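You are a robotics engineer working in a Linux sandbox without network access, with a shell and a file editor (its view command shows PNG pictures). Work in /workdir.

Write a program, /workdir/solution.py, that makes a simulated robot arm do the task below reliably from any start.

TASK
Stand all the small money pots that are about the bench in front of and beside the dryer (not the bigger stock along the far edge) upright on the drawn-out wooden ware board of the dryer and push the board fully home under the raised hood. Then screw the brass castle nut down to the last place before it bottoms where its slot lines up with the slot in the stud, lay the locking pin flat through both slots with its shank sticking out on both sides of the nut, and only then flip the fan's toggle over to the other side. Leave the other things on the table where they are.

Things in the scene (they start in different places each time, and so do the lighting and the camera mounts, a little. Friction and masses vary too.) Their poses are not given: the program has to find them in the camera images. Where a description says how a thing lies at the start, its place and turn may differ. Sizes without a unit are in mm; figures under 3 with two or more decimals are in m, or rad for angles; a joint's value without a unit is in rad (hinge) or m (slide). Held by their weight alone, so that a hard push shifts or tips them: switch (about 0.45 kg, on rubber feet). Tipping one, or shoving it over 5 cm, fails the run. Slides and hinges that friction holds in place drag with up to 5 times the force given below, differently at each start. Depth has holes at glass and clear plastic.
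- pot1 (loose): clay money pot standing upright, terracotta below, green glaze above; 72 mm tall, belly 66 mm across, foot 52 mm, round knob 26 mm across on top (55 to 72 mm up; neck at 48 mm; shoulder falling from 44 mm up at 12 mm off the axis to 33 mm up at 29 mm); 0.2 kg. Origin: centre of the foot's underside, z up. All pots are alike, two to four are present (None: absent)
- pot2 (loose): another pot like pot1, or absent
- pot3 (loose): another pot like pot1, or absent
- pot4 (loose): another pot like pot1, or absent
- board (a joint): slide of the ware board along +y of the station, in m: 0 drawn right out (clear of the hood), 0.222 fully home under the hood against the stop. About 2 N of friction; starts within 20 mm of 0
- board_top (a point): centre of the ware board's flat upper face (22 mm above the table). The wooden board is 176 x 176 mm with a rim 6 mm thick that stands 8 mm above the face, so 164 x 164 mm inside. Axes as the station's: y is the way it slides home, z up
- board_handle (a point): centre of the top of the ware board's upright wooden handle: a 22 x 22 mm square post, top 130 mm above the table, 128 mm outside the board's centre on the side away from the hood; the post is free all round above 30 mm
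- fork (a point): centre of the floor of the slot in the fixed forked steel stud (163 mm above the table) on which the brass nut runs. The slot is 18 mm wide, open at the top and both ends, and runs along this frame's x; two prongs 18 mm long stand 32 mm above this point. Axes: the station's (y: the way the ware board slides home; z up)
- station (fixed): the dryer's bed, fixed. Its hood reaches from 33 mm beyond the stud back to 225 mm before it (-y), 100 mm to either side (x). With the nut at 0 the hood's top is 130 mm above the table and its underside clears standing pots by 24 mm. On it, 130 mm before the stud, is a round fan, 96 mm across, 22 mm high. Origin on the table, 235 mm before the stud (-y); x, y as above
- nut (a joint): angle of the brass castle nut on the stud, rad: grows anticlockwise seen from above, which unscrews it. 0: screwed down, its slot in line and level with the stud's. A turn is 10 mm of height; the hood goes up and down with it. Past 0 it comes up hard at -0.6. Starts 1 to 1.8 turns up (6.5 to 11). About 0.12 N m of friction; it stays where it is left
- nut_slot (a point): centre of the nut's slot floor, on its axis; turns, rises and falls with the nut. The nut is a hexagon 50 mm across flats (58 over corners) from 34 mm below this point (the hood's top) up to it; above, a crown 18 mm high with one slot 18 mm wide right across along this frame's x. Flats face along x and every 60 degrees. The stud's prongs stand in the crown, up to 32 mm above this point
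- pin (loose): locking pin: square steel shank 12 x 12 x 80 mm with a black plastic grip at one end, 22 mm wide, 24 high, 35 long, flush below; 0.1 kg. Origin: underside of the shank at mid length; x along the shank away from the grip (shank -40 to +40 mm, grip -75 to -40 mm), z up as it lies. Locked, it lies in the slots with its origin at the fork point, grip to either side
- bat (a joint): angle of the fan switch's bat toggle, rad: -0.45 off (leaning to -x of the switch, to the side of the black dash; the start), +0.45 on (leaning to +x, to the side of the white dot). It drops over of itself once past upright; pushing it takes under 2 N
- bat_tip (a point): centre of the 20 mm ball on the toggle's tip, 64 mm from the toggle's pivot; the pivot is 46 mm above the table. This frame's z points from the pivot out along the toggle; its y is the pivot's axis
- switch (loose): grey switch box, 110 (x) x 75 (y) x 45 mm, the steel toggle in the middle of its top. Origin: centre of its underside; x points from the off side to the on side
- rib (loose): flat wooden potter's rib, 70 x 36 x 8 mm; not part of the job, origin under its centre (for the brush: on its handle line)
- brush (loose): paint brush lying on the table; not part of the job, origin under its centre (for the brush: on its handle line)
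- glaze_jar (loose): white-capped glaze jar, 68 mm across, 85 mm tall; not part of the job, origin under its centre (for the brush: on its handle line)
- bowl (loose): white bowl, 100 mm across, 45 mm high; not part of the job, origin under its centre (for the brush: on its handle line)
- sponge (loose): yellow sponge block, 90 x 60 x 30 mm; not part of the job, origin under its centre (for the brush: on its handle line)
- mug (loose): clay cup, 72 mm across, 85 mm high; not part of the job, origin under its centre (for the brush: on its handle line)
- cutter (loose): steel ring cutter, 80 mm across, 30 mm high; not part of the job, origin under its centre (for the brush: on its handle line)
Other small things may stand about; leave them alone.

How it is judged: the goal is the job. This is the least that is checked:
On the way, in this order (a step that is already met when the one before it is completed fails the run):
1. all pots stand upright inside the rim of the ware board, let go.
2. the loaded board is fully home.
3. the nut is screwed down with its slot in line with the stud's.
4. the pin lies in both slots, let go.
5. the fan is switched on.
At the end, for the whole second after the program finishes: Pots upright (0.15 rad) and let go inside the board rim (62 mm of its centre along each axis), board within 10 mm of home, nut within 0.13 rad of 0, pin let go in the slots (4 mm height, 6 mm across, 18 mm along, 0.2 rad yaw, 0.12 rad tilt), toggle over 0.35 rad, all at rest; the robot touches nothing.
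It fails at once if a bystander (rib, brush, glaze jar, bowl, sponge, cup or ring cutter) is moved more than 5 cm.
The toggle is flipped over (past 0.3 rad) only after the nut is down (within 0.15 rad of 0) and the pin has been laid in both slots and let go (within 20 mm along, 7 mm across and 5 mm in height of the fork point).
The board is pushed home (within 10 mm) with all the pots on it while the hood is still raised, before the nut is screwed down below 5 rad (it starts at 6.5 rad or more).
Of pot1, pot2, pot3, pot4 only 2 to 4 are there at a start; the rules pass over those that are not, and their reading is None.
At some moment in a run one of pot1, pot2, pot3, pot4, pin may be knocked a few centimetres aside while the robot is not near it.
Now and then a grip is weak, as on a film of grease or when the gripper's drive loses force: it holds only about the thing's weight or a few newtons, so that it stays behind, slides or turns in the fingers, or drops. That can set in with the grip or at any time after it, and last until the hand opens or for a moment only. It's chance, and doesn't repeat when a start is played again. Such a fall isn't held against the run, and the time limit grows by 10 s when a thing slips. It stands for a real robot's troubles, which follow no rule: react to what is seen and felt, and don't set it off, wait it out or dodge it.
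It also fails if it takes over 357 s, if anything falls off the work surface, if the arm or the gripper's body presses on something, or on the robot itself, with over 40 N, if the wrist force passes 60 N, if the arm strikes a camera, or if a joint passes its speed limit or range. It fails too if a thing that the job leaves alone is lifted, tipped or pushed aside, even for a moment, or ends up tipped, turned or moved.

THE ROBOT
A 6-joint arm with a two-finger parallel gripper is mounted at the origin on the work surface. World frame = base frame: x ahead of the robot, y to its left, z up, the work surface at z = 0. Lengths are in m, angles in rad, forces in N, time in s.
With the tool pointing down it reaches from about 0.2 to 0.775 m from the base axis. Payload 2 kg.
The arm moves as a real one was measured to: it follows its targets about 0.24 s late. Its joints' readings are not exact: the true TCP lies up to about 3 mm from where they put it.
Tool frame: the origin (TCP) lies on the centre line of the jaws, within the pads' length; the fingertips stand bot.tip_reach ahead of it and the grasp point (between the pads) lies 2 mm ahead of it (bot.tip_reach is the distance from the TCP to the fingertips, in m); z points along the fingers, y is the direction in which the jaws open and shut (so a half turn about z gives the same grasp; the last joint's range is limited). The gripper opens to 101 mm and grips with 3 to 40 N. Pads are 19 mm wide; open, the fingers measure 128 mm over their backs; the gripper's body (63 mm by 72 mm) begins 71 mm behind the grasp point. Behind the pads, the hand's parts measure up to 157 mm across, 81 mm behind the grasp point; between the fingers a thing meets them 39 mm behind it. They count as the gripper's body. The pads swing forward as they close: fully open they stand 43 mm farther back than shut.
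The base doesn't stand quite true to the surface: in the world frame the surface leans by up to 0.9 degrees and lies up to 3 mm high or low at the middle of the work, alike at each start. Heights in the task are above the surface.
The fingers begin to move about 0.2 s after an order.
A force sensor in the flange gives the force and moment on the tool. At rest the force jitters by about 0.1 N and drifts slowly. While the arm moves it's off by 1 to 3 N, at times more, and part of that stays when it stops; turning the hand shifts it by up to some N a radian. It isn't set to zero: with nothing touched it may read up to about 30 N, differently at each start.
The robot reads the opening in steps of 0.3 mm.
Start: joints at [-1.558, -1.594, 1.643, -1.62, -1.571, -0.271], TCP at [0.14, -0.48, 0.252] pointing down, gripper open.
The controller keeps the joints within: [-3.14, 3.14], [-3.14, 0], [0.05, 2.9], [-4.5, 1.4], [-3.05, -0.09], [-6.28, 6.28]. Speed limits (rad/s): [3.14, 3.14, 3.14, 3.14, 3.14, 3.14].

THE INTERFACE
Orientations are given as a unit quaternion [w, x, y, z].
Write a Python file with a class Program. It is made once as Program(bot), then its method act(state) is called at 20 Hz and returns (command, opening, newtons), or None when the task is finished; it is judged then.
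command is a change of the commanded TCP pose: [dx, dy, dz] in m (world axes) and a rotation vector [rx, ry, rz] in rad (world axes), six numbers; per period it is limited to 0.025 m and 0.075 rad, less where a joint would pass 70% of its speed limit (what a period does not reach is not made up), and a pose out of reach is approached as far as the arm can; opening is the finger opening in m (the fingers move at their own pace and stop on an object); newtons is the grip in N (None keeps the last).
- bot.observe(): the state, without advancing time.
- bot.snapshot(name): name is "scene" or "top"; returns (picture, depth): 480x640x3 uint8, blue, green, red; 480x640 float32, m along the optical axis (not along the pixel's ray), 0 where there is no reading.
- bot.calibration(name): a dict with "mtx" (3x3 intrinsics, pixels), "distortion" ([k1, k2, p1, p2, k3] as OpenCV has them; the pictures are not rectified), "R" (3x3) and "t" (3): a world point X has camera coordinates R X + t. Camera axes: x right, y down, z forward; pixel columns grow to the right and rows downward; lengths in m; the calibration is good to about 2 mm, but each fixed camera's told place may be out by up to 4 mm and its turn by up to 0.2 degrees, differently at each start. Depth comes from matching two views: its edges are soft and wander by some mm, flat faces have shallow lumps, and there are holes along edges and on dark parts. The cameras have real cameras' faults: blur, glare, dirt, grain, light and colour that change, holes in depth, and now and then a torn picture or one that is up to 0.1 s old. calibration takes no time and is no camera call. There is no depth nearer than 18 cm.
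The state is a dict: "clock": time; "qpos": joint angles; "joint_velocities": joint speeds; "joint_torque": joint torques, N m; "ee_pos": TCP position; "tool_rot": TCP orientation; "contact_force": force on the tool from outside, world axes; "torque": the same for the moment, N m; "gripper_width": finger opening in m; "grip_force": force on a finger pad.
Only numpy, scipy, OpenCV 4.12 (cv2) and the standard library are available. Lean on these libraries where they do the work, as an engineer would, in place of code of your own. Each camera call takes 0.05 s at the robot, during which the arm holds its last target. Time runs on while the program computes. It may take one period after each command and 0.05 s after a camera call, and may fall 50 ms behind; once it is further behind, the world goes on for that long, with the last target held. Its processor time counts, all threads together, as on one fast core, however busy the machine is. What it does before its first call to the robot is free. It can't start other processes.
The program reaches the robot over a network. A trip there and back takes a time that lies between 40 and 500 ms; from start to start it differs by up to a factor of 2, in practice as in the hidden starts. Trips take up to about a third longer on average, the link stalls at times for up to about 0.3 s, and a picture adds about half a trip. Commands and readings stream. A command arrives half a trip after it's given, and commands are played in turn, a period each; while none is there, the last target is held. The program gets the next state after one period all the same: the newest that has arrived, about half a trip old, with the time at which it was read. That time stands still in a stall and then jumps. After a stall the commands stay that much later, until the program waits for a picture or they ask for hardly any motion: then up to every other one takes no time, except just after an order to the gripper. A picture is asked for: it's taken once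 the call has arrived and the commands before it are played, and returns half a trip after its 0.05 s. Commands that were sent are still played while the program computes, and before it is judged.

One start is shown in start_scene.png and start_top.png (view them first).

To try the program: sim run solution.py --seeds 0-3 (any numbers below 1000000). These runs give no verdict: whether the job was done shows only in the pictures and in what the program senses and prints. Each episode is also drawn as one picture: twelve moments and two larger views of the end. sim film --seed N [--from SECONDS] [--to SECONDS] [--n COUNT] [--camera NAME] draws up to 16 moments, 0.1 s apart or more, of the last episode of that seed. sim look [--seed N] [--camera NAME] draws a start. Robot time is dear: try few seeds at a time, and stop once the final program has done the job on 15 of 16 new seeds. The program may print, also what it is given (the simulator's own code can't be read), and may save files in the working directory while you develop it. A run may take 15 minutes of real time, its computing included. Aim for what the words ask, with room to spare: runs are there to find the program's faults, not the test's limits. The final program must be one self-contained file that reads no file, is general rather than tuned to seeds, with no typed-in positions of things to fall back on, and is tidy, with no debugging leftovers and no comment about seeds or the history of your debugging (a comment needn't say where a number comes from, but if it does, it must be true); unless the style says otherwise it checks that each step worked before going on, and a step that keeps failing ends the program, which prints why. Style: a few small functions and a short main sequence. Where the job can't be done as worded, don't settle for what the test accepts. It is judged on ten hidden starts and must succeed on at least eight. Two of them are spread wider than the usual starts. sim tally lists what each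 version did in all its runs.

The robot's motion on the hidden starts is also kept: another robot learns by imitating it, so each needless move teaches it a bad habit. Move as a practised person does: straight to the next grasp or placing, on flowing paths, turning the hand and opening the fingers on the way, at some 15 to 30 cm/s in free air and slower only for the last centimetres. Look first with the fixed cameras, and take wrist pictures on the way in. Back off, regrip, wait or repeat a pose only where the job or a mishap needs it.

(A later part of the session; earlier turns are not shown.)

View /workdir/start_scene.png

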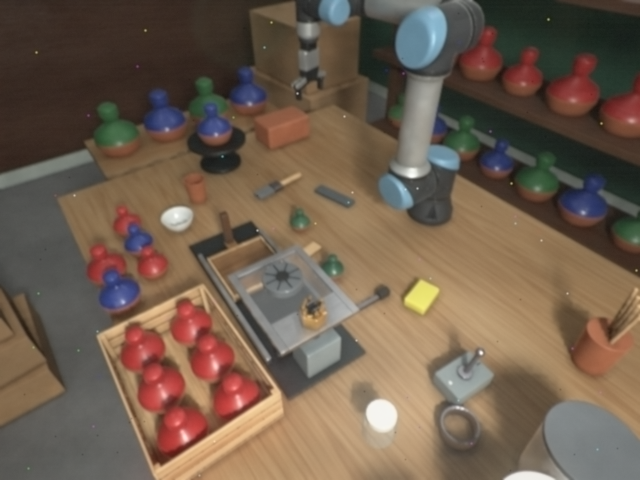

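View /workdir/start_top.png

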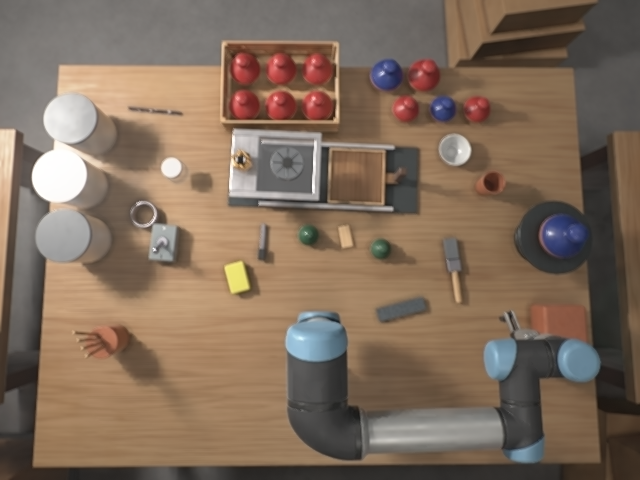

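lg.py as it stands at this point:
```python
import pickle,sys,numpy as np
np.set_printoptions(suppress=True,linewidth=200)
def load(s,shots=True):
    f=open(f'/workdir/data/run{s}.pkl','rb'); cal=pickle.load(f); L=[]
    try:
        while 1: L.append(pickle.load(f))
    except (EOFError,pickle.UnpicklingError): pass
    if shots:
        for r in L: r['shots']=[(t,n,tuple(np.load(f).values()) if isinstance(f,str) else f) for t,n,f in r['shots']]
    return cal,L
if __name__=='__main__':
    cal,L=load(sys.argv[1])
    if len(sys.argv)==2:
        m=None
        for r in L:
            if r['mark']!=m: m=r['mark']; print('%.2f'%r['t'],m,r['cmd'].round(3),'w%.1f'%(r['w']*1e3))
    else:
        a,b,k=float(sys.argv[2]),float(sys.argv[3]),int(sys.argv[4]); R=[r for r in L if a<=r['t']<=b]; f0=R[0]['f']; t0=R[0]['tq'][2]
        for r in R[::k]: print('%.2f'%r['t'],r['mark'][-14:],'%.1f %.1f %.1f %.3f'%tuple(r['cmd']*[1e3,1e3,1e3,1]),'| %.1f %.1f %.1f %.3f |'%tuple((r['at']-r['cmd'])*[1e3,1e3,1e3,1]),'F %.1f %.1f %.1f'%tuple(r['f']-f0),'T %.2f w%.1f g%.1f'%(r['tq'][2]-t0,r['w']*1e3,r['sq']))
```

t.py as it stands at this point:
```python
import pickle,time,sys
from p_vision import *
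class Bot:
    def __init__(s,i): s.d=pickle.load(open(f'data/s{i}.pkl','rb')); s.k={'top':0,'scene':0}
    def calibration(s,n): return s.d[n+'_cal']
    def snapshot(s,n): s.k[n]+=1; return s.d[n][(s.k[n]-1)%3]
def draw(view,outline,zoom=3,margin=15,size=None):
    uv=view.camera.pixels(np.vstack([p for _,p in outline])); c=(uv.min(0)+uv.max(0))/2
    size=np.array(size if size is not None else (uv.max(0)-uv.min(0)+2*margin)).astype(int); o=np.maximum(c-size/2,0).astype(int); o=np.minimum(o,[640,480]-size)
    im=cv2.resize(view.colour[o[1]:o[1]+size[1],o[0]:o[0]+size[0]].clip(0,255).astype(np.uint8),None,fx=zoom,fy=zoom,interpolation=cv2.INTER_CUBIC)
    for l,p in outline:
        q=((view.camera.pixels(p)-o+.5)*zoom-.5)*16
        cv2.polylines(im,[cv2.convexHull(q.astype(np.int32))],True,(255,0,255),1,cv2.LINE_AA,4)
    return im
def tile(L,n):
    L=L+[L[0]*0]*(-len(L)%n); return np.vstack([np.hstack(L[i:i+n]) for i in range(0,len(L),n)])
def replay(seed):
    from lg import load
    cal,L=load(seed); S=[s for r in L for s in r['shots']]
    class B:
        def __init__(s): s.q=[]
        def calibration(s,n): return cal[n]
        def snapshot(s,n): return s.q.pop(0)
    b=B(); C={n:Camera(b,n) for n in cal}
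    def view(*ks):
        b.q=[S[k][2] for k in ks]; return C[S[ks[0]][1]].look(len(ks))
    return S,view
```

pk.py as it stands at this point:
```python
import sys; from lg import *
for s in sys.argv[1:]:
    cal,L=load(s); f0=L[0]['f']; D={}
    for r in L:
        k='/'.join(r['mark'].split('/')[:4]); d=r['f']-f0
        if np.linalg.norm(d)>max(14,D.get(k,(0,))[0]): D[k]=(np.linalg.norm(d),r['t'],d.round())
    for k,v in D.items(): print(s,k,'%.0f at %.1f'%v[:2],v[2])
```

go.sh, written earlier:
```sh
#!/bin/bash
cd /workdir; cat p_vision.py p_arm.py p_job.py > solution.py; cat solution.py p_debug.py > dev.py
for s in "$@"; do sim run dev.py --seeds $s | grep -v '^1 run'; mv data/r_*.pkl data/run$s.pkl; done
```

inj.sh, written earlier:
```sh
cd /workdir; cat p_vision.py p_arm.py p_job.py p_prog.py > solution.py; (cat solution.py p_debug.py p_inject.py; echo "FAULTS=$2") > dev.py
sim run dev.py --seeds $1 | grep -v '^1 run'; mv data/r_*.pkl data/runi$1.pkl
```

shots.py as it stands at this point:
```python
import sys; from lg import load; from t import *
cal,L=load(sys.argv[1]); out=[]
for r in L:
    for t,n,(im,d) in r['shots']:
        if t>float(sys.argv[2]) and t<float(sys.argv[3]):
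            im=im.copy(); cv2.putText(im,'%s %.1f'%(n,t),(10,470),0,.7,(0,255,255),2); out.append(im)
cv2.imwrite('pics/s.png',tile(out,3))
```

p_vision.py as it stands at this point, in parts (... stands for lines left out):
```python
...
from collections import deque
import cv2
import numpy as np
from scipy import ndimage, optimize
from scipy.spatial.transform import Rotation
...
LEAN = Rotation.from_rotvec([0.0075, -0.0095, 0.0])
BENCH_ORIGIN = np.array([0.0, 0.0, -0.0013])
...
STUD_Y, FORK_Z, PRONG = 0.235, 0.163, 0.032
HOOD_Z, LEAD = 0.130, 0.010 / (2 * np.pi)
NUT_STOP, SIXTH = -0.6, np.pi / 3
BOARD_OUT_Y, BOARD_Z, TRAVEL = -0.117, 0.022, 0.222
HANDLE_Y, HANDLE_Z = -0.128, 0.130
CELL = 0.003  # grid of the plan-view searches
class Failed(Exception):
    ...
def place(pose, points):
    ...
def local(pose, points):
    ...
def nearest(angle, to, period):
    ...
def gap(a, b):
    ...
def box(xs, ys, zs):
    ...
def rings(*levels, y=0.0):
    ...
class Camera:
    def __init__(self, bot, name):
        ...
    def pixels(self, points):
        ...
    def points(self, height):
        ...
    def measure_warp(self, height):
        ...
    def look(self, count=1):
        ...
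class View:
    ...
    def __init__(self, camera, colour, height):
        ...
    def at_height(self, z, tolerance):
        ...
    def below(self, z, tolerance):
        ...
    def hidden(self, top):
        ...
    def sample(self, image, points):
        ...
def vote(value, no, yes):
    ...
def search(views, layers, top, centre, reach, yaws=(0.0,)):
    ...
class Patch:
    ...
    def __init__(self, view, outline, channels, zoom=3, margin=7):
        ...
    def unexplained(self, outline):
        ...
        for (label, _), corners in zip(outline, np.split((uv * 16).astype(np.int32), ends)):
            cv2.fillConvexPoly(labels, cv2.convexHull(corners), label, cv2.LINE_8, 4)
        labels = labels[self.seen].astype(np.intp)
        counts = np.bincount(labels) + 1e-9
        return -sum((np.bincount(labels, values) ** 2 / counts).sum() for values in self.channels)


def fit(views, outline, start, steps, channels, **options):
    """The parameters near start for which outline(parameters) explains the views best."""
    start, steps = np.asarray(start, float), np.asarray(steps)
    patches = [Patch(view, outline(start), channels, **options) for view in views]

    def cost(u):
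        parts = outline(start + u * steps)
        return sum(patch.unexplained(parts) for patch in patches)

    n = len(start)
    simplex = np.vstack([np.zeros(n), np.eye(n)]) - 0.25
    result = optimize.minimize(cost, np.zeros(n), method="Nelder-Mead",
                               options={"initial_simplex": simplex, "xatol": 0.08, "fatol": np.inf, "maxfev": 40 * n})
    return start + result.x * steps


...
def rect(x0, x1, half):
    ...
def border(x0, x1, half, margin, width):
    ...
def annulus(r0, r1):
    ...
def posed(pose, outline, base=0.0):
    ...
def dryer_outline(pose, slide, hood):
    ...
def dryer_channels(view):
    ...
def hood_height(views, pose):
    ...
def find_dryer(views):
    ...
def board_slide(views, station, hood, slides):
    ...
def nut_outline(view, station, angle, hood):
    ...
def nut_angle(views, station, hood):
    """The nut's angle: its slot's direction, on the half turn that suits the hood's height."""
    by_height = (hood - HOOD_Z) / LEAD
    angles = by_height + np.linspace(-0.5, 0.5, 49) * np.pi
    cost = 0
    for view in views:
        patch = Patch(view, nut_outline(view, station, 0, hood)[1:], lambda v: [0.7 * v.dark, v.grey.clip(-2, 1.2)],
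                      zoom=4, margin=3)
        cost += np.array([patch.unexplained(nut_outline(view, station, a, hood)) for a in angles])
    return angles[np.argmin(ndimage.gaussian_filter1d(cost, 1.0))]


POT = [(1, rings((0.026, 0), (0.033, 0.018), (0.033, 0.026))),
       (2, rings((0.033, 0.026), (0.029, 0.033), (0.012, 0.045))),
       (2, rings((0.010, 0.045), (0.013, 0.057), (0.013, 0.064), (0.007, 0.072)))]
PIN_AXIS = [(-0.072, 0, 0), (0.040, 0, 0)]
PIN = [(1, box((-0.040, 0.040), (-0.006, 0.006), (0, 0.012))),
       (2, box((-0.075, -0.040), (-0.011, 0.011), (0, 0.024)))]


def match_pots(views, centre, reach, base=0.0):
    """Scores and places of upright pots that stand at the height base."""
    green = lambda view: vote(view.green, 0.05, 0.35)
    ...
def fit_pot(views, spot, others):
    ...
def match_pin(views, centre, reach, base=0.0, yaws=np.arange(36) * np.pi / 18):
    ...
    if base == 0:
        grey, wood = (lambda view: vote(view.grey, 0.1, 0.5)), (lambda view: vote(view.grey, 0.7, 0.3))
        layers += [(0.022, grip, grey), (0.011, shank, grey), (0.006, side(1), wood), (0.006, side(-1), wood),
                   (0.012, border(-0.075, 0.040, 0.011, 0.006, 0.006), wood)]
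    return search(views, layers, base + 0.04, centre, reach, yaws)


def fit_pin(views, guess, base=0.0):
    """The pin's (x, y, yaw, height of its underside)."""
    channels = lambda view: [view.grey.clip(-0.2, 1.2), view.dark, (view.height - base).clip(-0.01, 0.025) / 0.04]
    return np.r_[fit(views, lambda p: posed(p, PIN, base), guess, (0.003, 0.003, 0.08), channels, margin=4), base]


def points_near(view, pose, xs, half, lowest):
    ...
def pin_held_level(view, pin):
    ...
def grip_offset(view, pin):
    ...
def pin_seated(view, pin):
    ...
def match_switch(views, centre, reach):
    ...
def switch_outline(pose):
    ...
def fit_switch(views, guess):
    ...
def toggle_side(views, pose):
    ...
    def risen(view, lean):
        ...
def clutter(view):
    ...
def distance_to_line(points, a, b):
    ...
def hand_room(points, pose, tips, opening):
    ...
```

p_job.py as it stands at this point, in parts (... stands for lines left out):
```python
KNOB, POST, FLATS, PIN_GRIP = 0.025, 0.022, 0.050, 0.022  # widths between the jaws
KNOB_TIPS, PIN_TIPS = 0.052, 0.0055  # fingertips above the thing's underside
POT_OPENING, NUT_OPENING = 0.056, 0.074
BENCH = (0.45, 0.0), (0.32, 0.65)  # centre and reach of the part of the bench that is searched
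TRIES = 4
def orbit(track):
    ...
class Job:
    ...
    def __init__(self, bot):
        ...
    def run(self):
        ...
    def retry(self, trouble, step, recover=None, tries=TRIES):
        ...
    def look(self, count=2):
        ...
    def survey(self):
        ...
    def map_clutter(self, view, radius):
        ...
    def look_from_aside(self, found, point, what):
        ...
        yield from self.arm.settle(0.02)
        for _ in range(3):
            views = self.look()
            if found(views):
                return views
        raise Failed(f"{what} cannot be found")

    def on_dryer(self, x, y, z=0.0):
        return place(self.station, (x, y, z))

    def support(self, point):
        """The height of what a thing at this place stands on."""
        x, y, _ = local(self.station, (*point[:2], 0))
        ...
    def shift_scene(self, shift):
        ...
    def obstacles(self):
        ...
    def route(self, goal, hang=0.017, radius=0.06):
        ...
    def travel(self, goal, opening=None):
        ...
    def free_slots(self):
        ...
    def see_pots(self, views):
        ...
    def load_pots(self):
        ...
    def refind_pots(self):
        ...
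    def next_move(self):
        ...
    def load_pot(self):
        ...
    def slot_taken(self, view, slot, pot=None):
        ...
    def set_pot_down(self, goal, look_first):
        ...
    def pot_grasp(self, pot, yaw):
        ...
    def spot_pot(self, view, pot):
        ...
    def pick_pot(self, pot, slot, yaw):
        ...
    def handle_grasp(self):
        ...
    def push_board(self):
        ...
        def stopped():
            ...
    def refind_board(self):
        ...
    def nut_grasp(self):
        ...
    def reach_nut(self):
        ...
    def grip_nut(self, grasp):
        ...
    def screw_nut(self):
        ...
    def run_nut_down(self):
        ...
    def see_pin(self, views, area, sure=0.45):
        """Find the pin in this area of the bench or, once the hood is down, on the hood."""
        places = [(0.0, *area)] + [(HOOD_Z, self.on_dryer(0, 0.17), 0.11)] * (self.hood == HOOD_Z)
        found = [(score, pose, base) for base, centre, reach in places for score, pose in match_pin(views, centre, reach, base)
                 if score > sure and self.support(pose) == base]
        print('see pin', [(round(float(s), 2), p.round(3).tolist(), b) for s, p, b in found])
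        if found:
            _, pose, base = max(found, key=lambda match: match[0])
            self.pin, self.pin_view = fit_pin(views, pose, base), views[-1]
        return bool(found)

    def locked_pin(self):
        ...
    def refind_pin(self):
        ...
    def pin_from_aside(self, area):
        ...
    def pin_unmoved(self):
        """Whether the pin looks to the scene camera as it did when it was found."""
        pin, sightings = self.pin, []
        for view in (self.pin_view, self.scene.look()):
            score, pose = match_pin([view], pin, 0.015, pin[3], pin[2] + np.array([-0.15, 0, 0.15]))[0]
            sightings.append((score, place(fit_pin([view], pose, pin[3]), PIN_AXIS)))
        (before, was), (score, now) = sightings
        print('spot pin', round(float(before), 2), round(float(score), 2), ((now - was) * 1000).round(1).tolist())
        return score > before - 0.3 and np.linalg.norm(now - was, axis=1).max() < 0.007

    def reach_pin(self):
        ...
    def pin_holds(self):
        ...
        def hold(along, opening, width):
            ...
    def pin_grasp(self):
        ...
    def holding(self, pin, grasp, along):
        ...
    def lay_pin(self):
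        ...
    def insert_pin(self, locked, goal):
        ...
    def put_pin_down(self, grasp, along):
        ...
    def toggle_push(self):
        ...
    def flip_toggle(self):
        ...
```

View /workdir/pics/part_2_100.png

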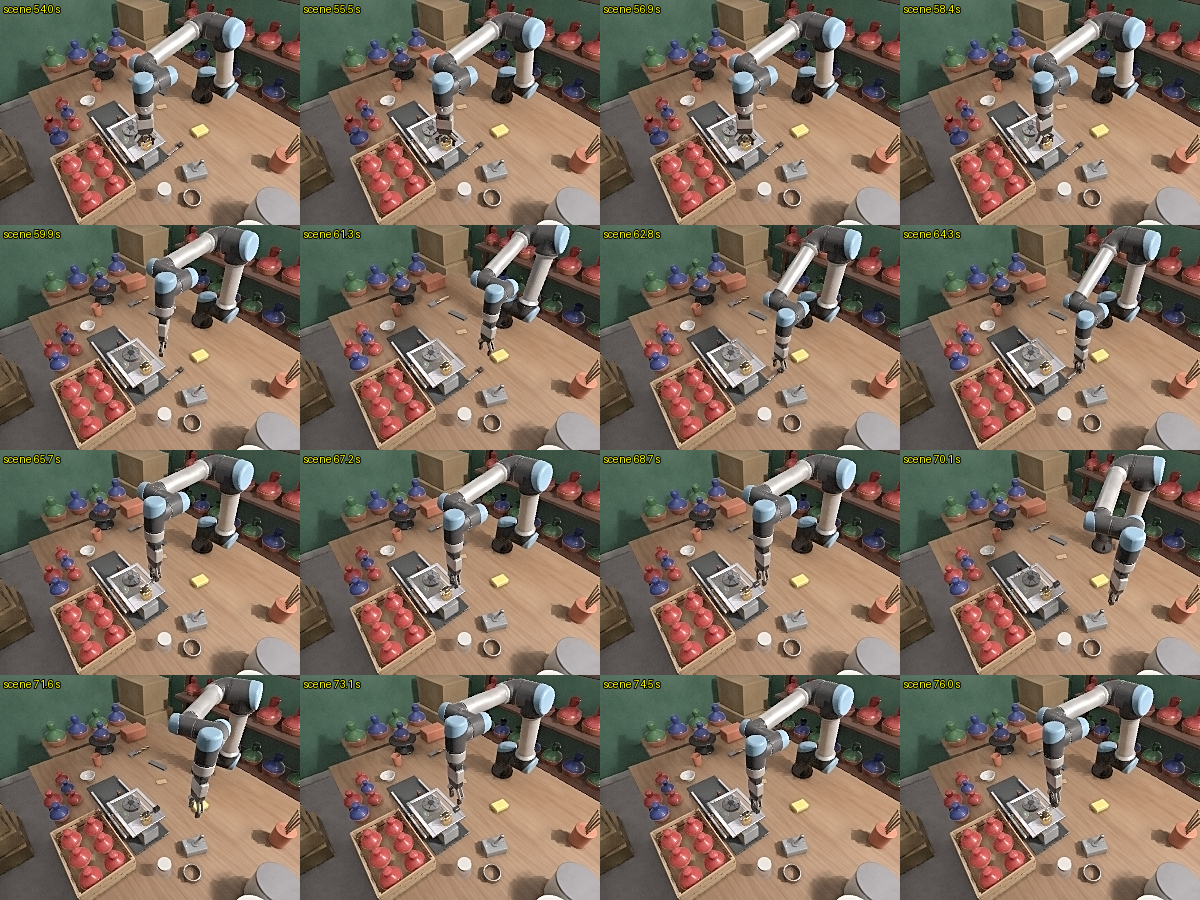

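```bash
cd /workdir && sed -i 's#> solution.py; cat solution.py p_debug.py#> with_prints.py; cat with_prints.py p_debug.py#' go.sh && sed -i 's#solution.py#with_prints.py#g' inj.sh && cat go.sh inj.sh && ./go.sh 100; python3 - <<'E'
import cv2,numpy as np
L=[cv2.imread(f'/workdir/pics/film_42_{s}.png')[675:] for s in (101,102,103)]
cv2.imwrite('/workdir/pics/e.png',np.vstack(L))
E
```

View /workdir/pics/e.png

```text
#!/bin/bash
cd /workdir; cat p_vision.py p_arm.py p_job.py p_prog.py > with_prints.py; cat with_prints.py p_debug.py > dev.py
for s in "$@"; do sim run dev.py --seeds $s | grep -v '^1 run'; mv data/r_*.pkl data/run$s.pkl; done
cd /workdir; cat p_vision.py p_arm.py p_job.py p_prog.py > with_prints.py; (cat with_prints.py p_debug.py p_inject.py; echo "FAULTS=$2") > dev.py
sim run dev.py --seeds $1 | grep -v '^1 run'; mv data/r_*.pkl data/runi$1.pkl
seed 100: ran (79.13 s, 2.23 s of it while the program computed)
  peaks (forces smoothed over 0.04 s; joint_speed as a share of its limit): {'wrist_N': 35.45, 'joint_speed': 0.44}
  printed:
    pots [0.8, 0.74, 0.74, 0.69] [[-217.0, -77.0, 0.0], [-130.0, -278.0, 0.0], [-192.0, 157.0, 0.0], [-180.0, 48.0, 0.0]]
    see pin [(0.86, [0.438, 0.207, 0.0], 0.0)]
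    survey [ 0.6282 -0.0493 -0.0018] 0.0021 9.74 10.59 4
    spot 0.78 [0.4 1.9]
    7.1 s: a pot did not get to the board
    pots [0.79, 0.71, 0.67, 0.4] [[-218.0, -77.0, 0.0], [-192.0, 158.0, 0.0], [-180.0, 49.0, 0.0], [-131.0, -282.0, 0.0]]
    spot 0.76 [-0.9 -1.7]
    spot 0.53 [0.4 0.2]
    spot 0.76 [0.6 0.7]
    spot 0.59 [0.2 0. ]
    pots [0.69, 0.69, 0.51, 0.51] [[37.0, -42.0, 22.0], [-42.0, -41.0, 22.0], [-43.0, 39.0, 22.0], [38.0, 45.0, 22.0]]
    centre 0.0216 12.5 [ 1.4 -0.   0. ]
    home -0.0007 True 10.0 0.021597
    centre 0.0504 5.5 [0.7 0.2 0. ]
    stop -0.615 0.78 0.049767000000000006 0.049767000000000006
    axis [0.4 1.9] 0.0018618581753268547
    centre 0.0498 0.1 [-0.  0.  0.]
    nut width 0.049454000000000005
    hold 0.011 -0.055 0.045
    spot pin 0.84 0.09 [[48.7, 18.7, 0.0], [48.6, 20.8, 0.0]]
    see pin [(0.78, [0.477, 0.224, 0.0], 0.0)]
    hold 0.011 -0.055 0.045
    hold 0.011 -0.055 0.045
    level 72 [0.00135393 0.00998228]
    grip 140 [-0.0088  0.0018 -0.0016]
    Done.
seed 100 drawn, picture: /workdir/pics/film_43_100.png
```

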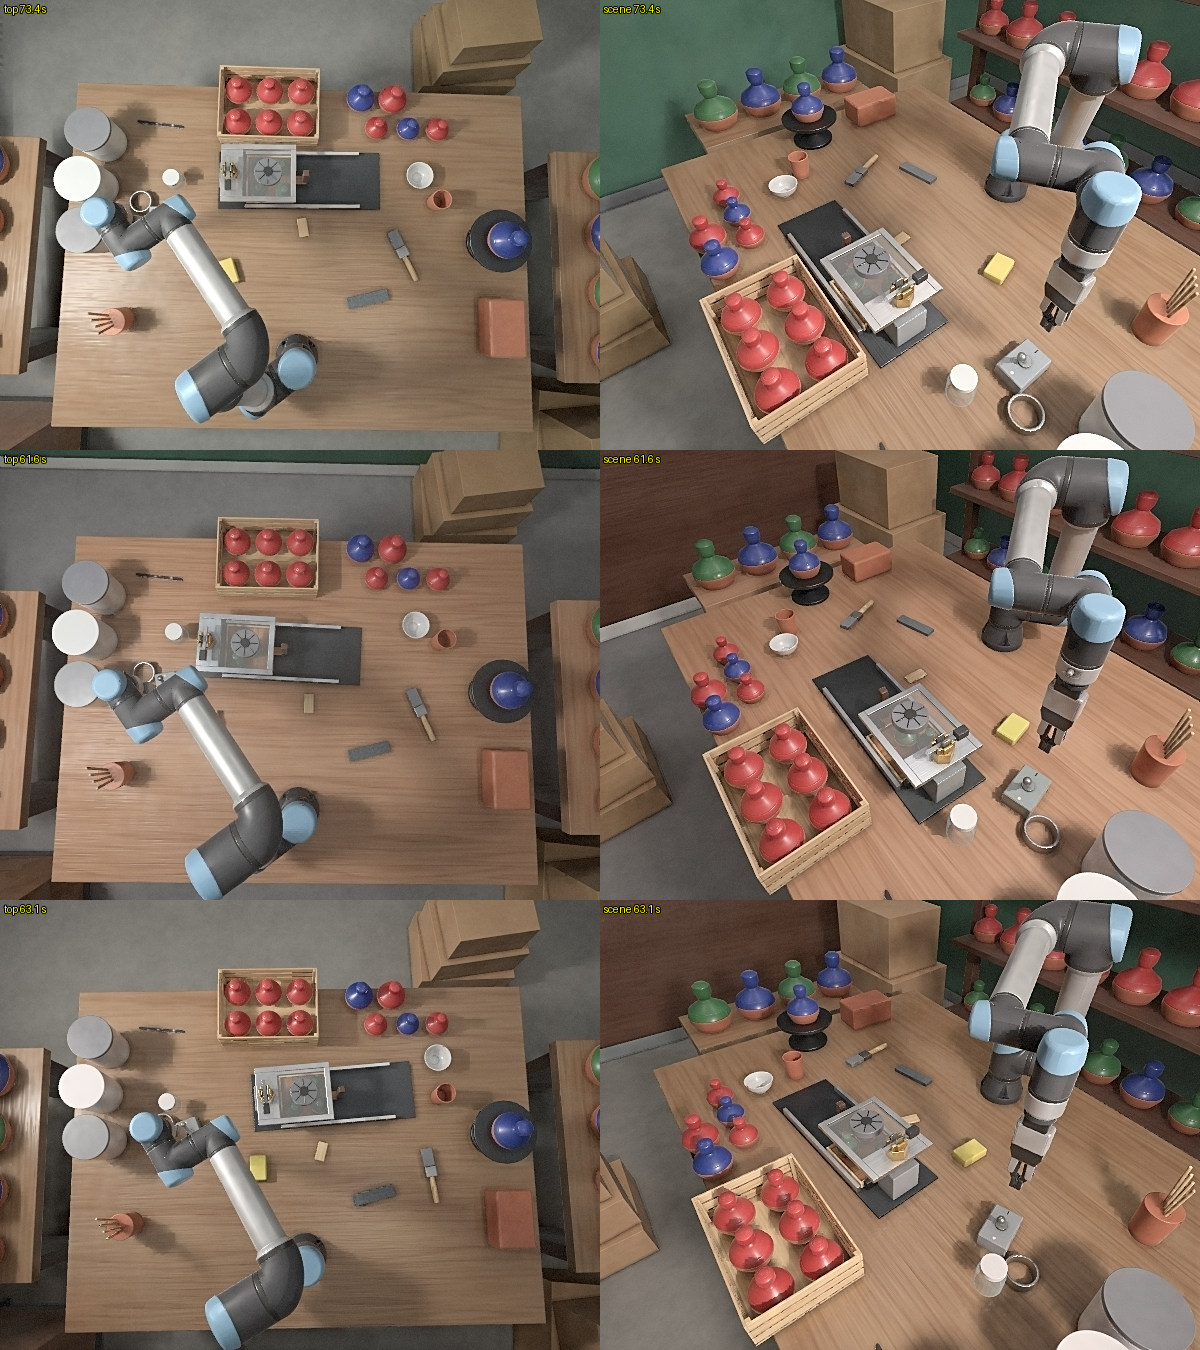

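```bash
cd /workdir && python3 lg.py 100 3 8 0.1 | head -70; python3 - <<'E'
import cv2,numpy as np
a=cv2.imread('/workdir/pics/film_42_100.png');b=cv2.imread('/workdir/pics/film_43_100.png');c=cv2.imread('/workdir/pics/film_42_101.png')
z=lambda im,x,y:cv2.resize(im[y-40:y+40,x-40:x+40],None,fx=5,fy=5,interpolation=cv2.INTER_CUBIC)
cv2.imwrite('/workdir/pics/e.png',np.vstack([np.hstack([z(a,892,958),z(b,892,958),z(c,905,675+290)]),np.hstack([z(a,245,850),z(b,245,850),z(c,230,675+173)])]))
E
```

View /workdir/pics/e.png

```text
Traceback (most recent call last):
  File "/workdir/lg.py", line 18, in <module>
    a,b,k=float(sys.argv[2]),float(sys.argv[3]),int(sys.argv[4]); R=[r for r in L if a<=r['t']<=b]; f0=R[0]['f']; t0=R[0]['tq'][2]
                                                ~~~^^^^^^^^^^^^^
ValueError: invalid literal for int() with base 10: '0.1'
```

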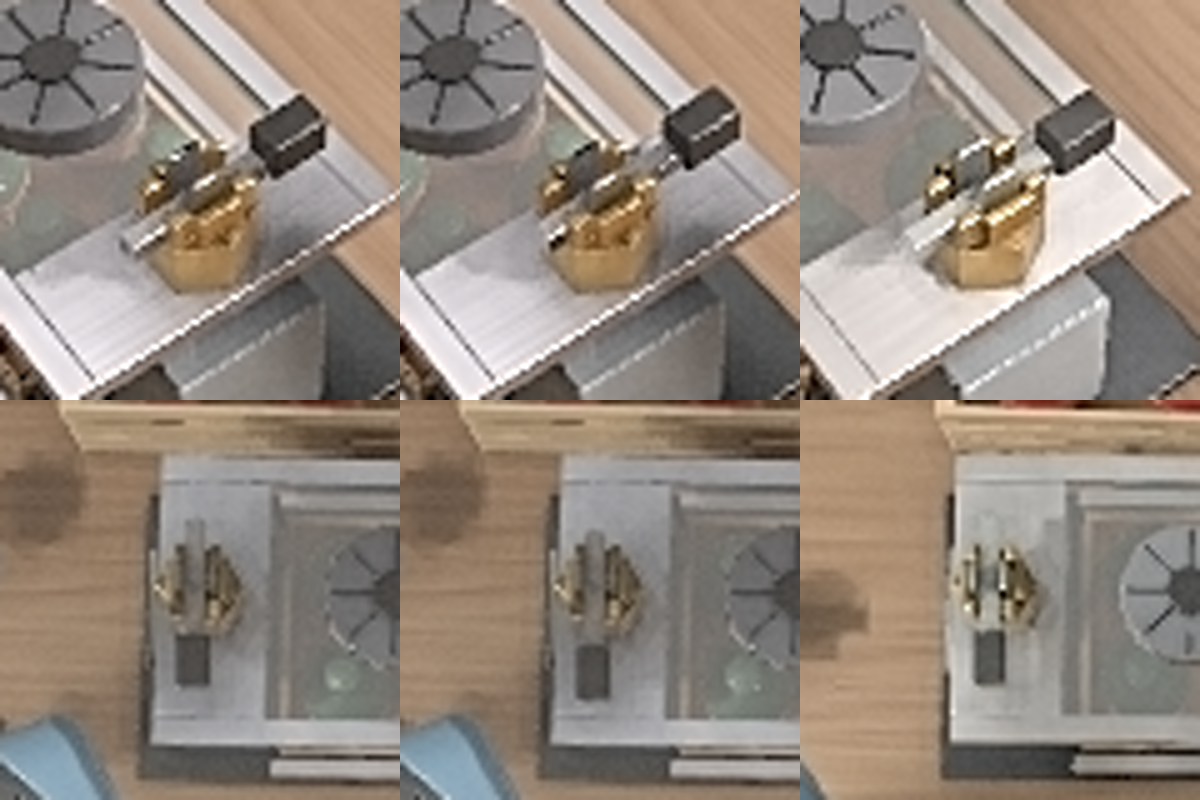

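```bash
cd /workdir && python3 lg.py 100 4 8 2 | head -70; sed -i 's/^class Bot:/_vi=View.__init__\ndef _vinit(s,c,col,h): _vi(s,c,col,h); s.colour=col\nView.__init__=_vinit\nclass Bot:/' t.py; cat > w.py <<'E'
from t import *
S,view=replay(100)
print([(i,round(s[0],1),s[1]) for i,s in enumerate(S)])
E
python3 w.py
```

```text
4.03 ick_pot/travel 494.4 -441.8 147.8 -1.570 | -88.7 -10.7 27.7 0.071 | F 0.0 0.0 0.0 T 0.00 w56.0 g0.0
4.12 ick_pot/travel 497.6 -441.5 146.8 -1.572 | -65.6 -8.2 20.6 0.053 | F 0.2 2.1 -0.1 T -0.00 w56.0 g0.0
4.22 t/lower/unless 497.8 -441.5 146.6 -1.573 | -41.8 -5.6 13.4 0.034 | F 1.1 0.8 0.8 T -0.01 w56.0 g0.0
4.65 t/lower/unless 497.8 -441.5 143.5 -1.573 | -1.9 -0.2 3.8 0.002 | F -0.1 0.0 -0.7 T -0.01 w56.0 g0.0
4.74 t/lower/unless 497.8 -441.5 133.5 -1.573 | -0.9 -0.1 13.5 0.001 | F 0.2 -0.1 -0.0 T -0.02 w56.0 g0.0
4.85 t/lower/unless 497.8 -441.5 116.6 -1.573 | -0.3 -0.1 30.1 0.000 | F -0.2 0.8 0.6 T -0.01 w56.0 g0.0
4.95 t/lower/unless 497.8 -441.5 98.3 -1.573 | -0.1 -0.1 47.0 0.000 | F -0.6 0.8 0.7 T -0.02 w56.0 g0.0
5.04 t/lower/unless 497.8 -441.5 84.0 -1.573 | 0.1 -0.2 56.8 0.000 | F -0.1 0.2 0.8 T -0.01 w56.0 g0.0
5.15 t/lower/unless 497.8 -441.5 74.9 -1.573 | 0.2 -0.3 54.8 0.000 | F 0.4 0.6 1.0 T -0.01 w56.0 g0.0
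5.25 t/lower/unless 497.8 -441.5 69.8 -1.573 | 0.2 -0.3 45.6 -0.000 | F -0.8 -0.7 0.1 T -0.02 w56.0 g0.0
5.34 t/lower/unless 497.8 -441.5 67.4 -1.573 | 0.2 -0.3 34.3 -0.000 | F -0.9 0.4 0.7 T -0.01 w56.0 g0.0
5.45 t/lower/unless 497.8 -441.5 66.8 -1.573 | 0.1 -0.2 21.4 -0.000 | F 0.5 0.4 0.3 T -0.01 w56.0 g0.0
5.54 t/lower/unless 497.8 -441.5 66.8 -1.573 | 0.1 -0.1 13.1 -0.000 | F -0.6 0.5 -0.1 T -0.00 w56.0 g0.0
5.65 ke/close/until 497.8 -441.5 66.8 -1.573 | 0.0 -0.0 6.5 -0.000 | F -0.2 0.5 0.4 T -0.02 w56.0 g0.0
5.75 ke/close/until 497.8 -441.5 66.8 -1.573 | -0.0 -0.0 3.1 -0.000 | F 0.0 0.1 0.4 T -0.01 w56.0 g0.0
5.84 ke/close/until 497.8 -441.5 66.8 -1.573 | -0.0 0.0 1.5 -0.000 | F 0.3 0.2 0.2 T -0.02 w56.0 g0.0
5.95 ke/close/until 497.8 -441.5 66.8 -1.573 | -0.0 0.0 0.6 -0.000 | F 0.2 0.2 0.4 T -0.02 w56.0 g0.0
6.04 ke/close/until 497.8 -441.5 66.8 -1.573 | -0.0 -0.0 0.3 -0.000 | F 0.0 0.3 0.2 T -0.01 w51.0 g0.0
6.13 ke/close/until 497.8 -441.5 66.8 -1.573 | -0.0 0.0 0.1 -0.000 | F -0.1 0.2 0.0 T -0.01 w39.4 g0.0
6.24 ke/close/until 497.8 -441.5 66.8 -1.573 | 0.2 -0.1 0.2 0.000 | F 0.6 0.8 1.7 T -0.01 w25.7 g0.8
6.35 ke/close/until 497.8 -441.5 66.8 -1.573 | 0.2 -0.1 0.4 0.000 | F -0.2 1.1 4.2 T -0.01 w25.0 g13.3
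6.45 ot_down/unless 497.8 -441.5 68.3 -1.573 | 0.1 -0.1 -1.1 0.000 | F -0.4 1.2 3.8 T -0.02 w25.0 g13.3
6.55 ot_down/unless 497.9 -441.2 76.8 -1.573 | -0.0 -0.4 -9.6 0.000 | F -0.2 1.3 4.1 T -0.01 w25.0 g13.3
6.65 ot_down/unless 499.7 -437.8 94.2 -1.573 | -1.8 -3.8 -27.1 0.000 | F -0.3 1.2 3.5 T -0.01 w25.0 g13.3
6.74 ot_down/unless 505.2 -427.6 115.1 -1.573 | -7.5 -13.8 -47.8 -0.000 | F -0.1 0.1 -2.9 T -0.02 w25.0 g13.7
6.83 ot_down/unless 514.2 -410.9 134.0 -1.573 | -16.6 -30.2 -64.2 -0.000 | F -0.5 -0.0 -3.7 T -0.01 w25.0 g13.7
6.93 ot_down/unless 524.5 -391.8 151.5 -1.573 | -26.3 -48.3 -73.4 -0.000 | F -0.4 0.2 -3.6 T -0.01 w25.0 g13.7
7.05 ot_down/unless 534.8 -372.4 168.8 -1.573 | -33.5 -62.6 -73.9 -0.000 | F -0.1 -1.2 -3.0 T -0.02 w24.1 g11.1
7.15 ots/rise/glide 540.0 -362.7 191.5 -1.573 | -33.0 -62.6 -79.1 -0.000 | F -0.0 -1.0 0.2 T -0.02 w23.2 g0.0
7.24 ots/rise/glide 540.0 -362.7 207.0 -1.573 | -25.8 -49.7 -78.2 -0.000 | F -0.6 -2.0 0.7 T -0.01 w23.2 g0.0
7.35 ick_pot/travel 539.9 -362.9 207.4 -1.573 | -15.7 -31.2 -59.2 -0.000 | F -1.0 0.1 -1.8 T -0.01 w23.2 g0.0
[(0, 0.0, 'top'), (1, 0.0, 'top'), (2, 0.0, 'scene'), (3, 0.0, 'scene'), (4, 4.2, 'scene'), (5, 7.3, 'top'), (6, 7.3, 'top'), (7, 7.3, 'scene'), (8, 7.3, 'scene'), (9, 9.2, 'scene'), (10, 15.8, 'scene'), (11, 19.4, 'scene'), (12, 22.9, 'scene'), (13, 26.3, 'scene'), (14, 30.1, 'scene'), (15, 33.8, 'scene'), (16, 37.1, 'top'), (17, 37.1, 'scene'), (18, 65.3, 'scene'), (19, 65.3, 'scene'), (20, 65.3, 'scene'), (21, 70.6, 'scene'), (22, 74.4, 'scene'), (23, 77.5, 'scene')]
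```

```bash
cd /workdir && python3 pk.py 100 | tail -20; cat > w.py <<'E'
from t import *
S,view=replay(100)
vs=[view(0,1),view(2,3)]; st,sl,h=find_dryer(vs)
m=match_pin(vs,(0.45,0),(0.32,0.65)); p0=fit_pin(vs,m[0][1]); print(p0, fit_pin(vs[1:],m[0][1]), fit_pin(vs[:1],m[0][1]))
v=view(19,20); m=match_pin([v],p0,0.13); p=fit_pin([v],m[0][1]); print(m[0],p)
v2=[view(16),view(17)]; m=match_pin(v2,p0,0.13); p2=fit_pin(v2,m[0][1]); print(m[0],p2,fit_pin(v2[1:],m[0][1]),fit_pin(v2[:1],m[0][1]))
cv2.imwrite('pics/s.png',tile([draw(x,posed(q,PIN),6,size=(70,70)) for x,q in ((vs[0],p0),(vs[1],p0),(v,p),(v2[0],p2),(v2[1],p2),(v,p2))],3))
E
python3 w.py
```

View /workdir/pics/s.png

```text
100 load_pots/load_pot/pick_pot/take 17 at 32.0 [-7.  1. 16.]
100 retry/push_board/open/until 37 at 42.8 [  4. -36.  -2.]
100 retry/screw_nut/run_nut_down 19 at 52.2 [-15.   1.  12.]
100 retry/screw_nut/open/until 17 at 59.9 [-12.  -7.  10.]
[0.43636202 0.20748235 0.07620711 0.        ] [0.43584217 0.20551836 0.0764813  0.        ] [0.4393141  0.20956537 0.07731872 0.        ]
(np.float32(0.78039664), array([0.47536202, 0.22248235, 0.        ])) [0.49160251 0.22485849 0.06084262 0.        ]
(np.float32(0.76390827), array([0.47836202, 0.22548235, 0.        ])) [0.49064633 0.22585449 0.08586123 0.        ] [0.49196415 0.22536533 0.07068922 0.        ] [0.48360844 0.22808847 0.09752883 0.        ]
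```

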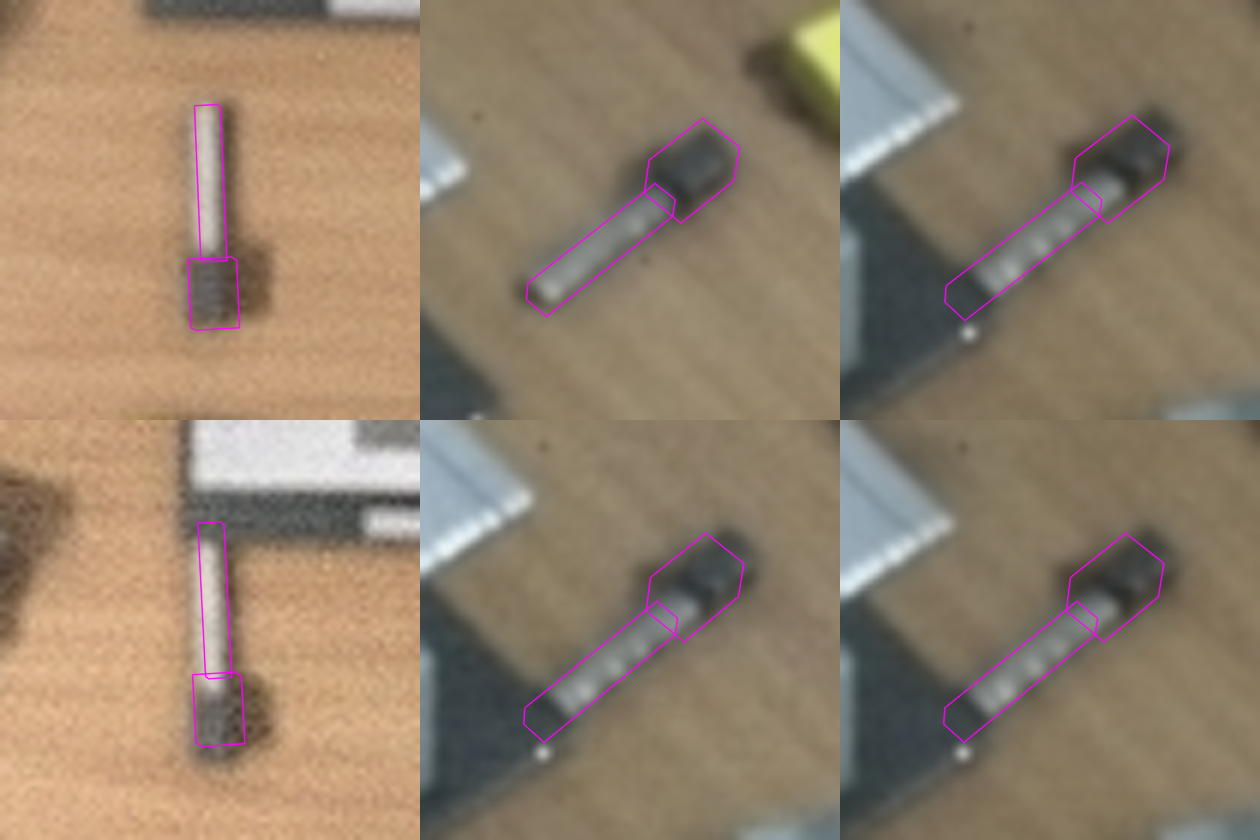

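```bash
cd /workdir && python3 lg.py 100 41 43.4 2; python3 - <<'E'
s=open('p_vision.py').read()
s=s.replace('''def fit(views, outline, start, steps, channels, **options):
    """The parameters near start for which outline(parameters) explains the views best."""''','''def fit(views, outline, start, steps, channels, backdrop=(), **options):
    """The parameters near start for which outline(parameters), drawn over the backdrop, explains the views best."""''')
s=s.replace("        parts = outline(start + u * steps)\n","        parts = [*backdrop, *outline(start + u * steps)]\n")
s=s.replace("PIN = [(1, box((-0.040","PIN = [(11, box((-0.040").replace("       (2, box((-0.075, -0.040)","       (12, box((-0.075, -0.040)")
s=s.replace('''def fit_pin(views, guess, base=0.0):
    """The pin's (x, y, yaw, height of its underside)."""''','''def fit_pin(views, guess, base, dryer):
    """The pin's (x, y, yaw, height of its underside); it may lie against the dryer, whose outline is given."""''')
s=s.replace("(0.003, 0.003, 0.08), channels, margin=4), base]","(0.003, 0.003, 0.08), channels, dryer, margin=4), base]")
open('p_vision.py','w').write(s)
s=open('p_job.py').read()
s=s.replace("fit_pin(views, pose, base), views[-1]","fit_pin(views, pose, base, self.dryer()), views[-1]")
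s=s.replace("fit_pin([view], pose, pin[3]), PIN_AXIS","fit_pin([view], pose, pin[3], self.dryer()), PIN_AXIS")
s=s.replace('''    def on_dryer(self''','''    def dryer(self):
        return dryer_outline(self.station, self.slide, self.hood)

    def on_dryer(self''')
open('p_job.py','w').write(s)
E
cat > w.py <<'E'
from t import *
S,view=replay(100)
vs=[view(0,1),view(2,3)]; st,sl,h=find_dryer(vs); D=dryer_outline(st,sl,h)
m=match_pin(vs,(0.45,0),(0.32,0.65)); p0=fit_pin(vs,m[0][1],0,D); print(p0)
v=view(19,20); m=match_pin([v],p0,0.13); t0=time.time(); p=fit_pin([v],m[0][1],0,dryer_outline(st,.222,.13)); print(m[0],p,time.time()-t0)
v2=[view(16),view(17)]; m=match_pin(v2,p0,0.13); p2=fit_pin(v2,m[0][1],0,D); print(m[0],p2,fit_pin(v2[1:],m[0][1],0,D),fit_pin(v2[:1],m[0][1],0,D))
L=[draw(x,posed(q,PIN),4,size=(70,70)) for x,q in ((v,p),(v2[0],p2),(v2[1],p2),(v,p2))]
for i in range(12):
    b=Bot(i); C=[Camera(b,'top'),Camera(b,'scene')]; vs=[c.look(2) for c in C]
    st,sl,hood=find_dryer(vs); D=dryer_outline(st,sl,hood)
    m=match_pin(vs,(0.45,0),(0.32,0.65)); p=fit_pin(vs,m[0][1],0,D); q=fit_pin(vs,m[0][1],0,()); r=fit_pin(vs[1:],m[0][1],0,D)
    print(i,((p-q)*[1000,1000,1,0]).round(2),((r-p)*[1000,1000,1,0]).round(2)); L.append(draw(vs[1],posed(p,PIN),4,size=(70,70)))
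cv2.imwrite('pics/s.png',tile(L,4))
E
python3 w.py
```

View /workdir/pics/s.png

```text
41.02 h_board/unless 629.5 -116.5 121.2 -1.573 | 0.2 -78.4 0.6 -0.001 | F 0.0 0.0 0.0 T 0.00 w21.6 g15.0
41.13 h_board/unless 629.5 -102.8 121.2 -1.573 | 0.3 -74.6 0.6 -0.001 | F -0.4 0.5 0.2 T 0.01 w21.6 g15.0
41.23 h_board/unless 629.5 -93.4 121.2 -1.573 | 0.3 -68.4 0.6 -0.001 | F -0.5 1.3 -0.5 T 0.01 w21.6 g15.0
41.33 h_board/unless 629.5 -87.9 121.2 -1.573 | 0.3 -59.5 0.6 -0.001 | F -0.1 1.4 0.1 T 0.01 w21.6 g15.1
41.43 h_board/unless 629.6 -83.8 121.2 -1.573 | 0.3 -46.6 0.6 -0.001 | F -1.4 -0.1 0.6 T 0.02 w21.6 g15.0
41.53 h_board/unless 629.6 -80.2 121.2 -1.573 | 0.3 -36.0 0.6 -0.001 | F -0.3 1.3 0.4 T 0.00 w21.6 g15.0
41.63 h_board/unless 629.6 -77.5 121.2 -1.573 | 0.4 -27.2 0.6 -0.001 | F 0.3 1.9 0.5 T 0.01 w21.6 g15.0
41.73 h_board/unless 629.6 -75.7 121.2 -1.573 | 0.4 -20.6 0.6 -0.001 | F 0.7 1.9 0.7 T -0.01 w21.6 g14.9
41.83 h_board/unless 629.6 -74.5 121.2 -1.573 | 0.4 -15.7 0.6 -0.001 | F 1.5 1.8 -0.2 T -0.01 w21.6 g15.0
41.91 h_board/unless 629.6 -73.3 121.2 -1.573 | 0.4 -13.3 0.6 -0.001 | F 2.2 2.0 -0.3 T 0.00 w21.6 g15.0
41.91 h_board/unless 629.6 -72.1 121.2 -1.573 | 0.4 -14.5 0.6 -0.001 | F 2.2 2.0 -0.3 T 0.00 w21.6 g15.0
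42.12 h_board/unless 629.6 -70.9 121.2 -1.573 | 0.4 -8.6 0.6 -0.001 | F 1.7 2.2 0.4 T -0.00 w21.6 g15.0
42.23 h_board/unless 629.6 -69.7 121.2 -1.573 | 0.4 -7.9 0.6 -0.001 | F 1.6 2.3 0.4 T -0.00 w21.6 g15.0
42.33 h_board/unless 629.6 -68.5 121.2 -1.573 | 0.4 -7.7 0.6 -0.001 | F 1.4 2.2 0.4 T -0.00 w21.6 g15.0
42.43 h_board/unless 629.6 -67.3 121.2 -1.573 | 0.4 -7.8 0.6 -0.001 | F 1.9 -1.6 -1.2 T -0.01 w21.6 g15.0
42.52 ard/open/until 629.6 -66.7 121.2 -1.573 | 0.4 -8.2 0.7 -0.001 | F 2.1 -7.1 -2.2 T -0.02 w21.6 g15.1
42.62 ard/open/until 629.6 -66.7 121.2 -1.573 | 0.4 -8.0 0.7 -0.002 | F 3.2 -13.9 -3.6 T -0.03 w21.6 g15.2
42.73 ard/open/until 629.6 -66.7 121.2 -1.573 | 0.4 -7.7 0.7 -0.003 | F 3.7 -20.7 -5.6 T -0.13 w21.6 g15.4
42.83 ard/open/until 629.6 -66.7 121.2 -1.573 | 0.4 -7.3 0.7 -0.003 | F 4.3 -24.6 -5.7 T -0.15 w21.6 g15.8
42.93 ard/open/until 629.6 -66.7 121.2 -1.573 | 0.4 -6.2 0.7 -0.003 | F 3.0 -4.6 -2.9 T -0.18 w22.2 g5.0
43.02 ach_nut/travel 629.6 -66.7 122.7 -1.573 | -0.0 -1.0 -1.5 -0.001 | F -0.4 12.0 -2.6 T -0.19 w33.2 g0.0
43.13 ach_nut/travel 629.6 -66.7 131.4 -1.573 | -0.0 -0.3 -10.2 -0.000 | F -0.2 11.7 -3.1 T -0.19 w47.0 g0.0
43.23 ach_nut/travel 629.6 -66.7 150.5 -1.572 | 0.0 -0.1 -29.3 -0.001 | F -0.1 11.1 -3.5 T -0.18 w50.1 g0.0
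43.33 ach_nut/travel 629.6 -65.9 174.1 -1.553 | -0.0 -0.8 -52.9 -0.020 | F 0.1 11.2 -3.3 T -0.18 w50.1 g0.0
[0.43636202 0.20748235 0.07620711 0.        ]
(np.float32(0.78039664), array([0.47536202, 0.22248235, 0.        ])) [0.47800175 0.22399896 0.09794537 0.        ] 0.021450042724609375
(np.float32(0.76390827), array([0.47836202, 0.22548235, 0.        ])) [0.48076374 0.22571559 0.09792824 0.        ] [0.47904918 0.22413015 0.09375083 0.        ] [0.48175309 0.22797351 0.10786456 0.        ]
0 [0. 0. 0. 0.] [-2.71 -2.14 -0.02  0.  ]
1 [0. 0. 0. 0.] [-0.08 -2.38 -0.01  0.  ]
2 [0. 0. 0. 0.] [-0.61 -3.49 -0.02  0.  ]
3 [0. 0. 0. 0.] [ 0.14 -3.31 -0.03  0.  ]
4 [0. 0. 0. 0.] [-2.99 -3.66 -0.02  0.  ]
5 [0. 0. 0. 0.] [-2.67 -2.68  0.    0.  ]
6 [0. 0. 0. 0.] [-3.1  -3.46 -0.01  0.  ]
7 [0. 0. 0. 0.] [-0.78 -2.11 -0.01  0.  ]
8 [0. 0. 0. 0.] [-1.86 -1.97 -0.01  0.  ]
9 [0. 0. 0. 0.] [-1.42 -3.76 -0.    0.  ]
10 [0. 0. 0. 0.] [-1.6  -1.99 -0.01  0.  ]
11 [0. 0. 0. 0.] [-1.6  -2.14 -0.    0.  ]
```

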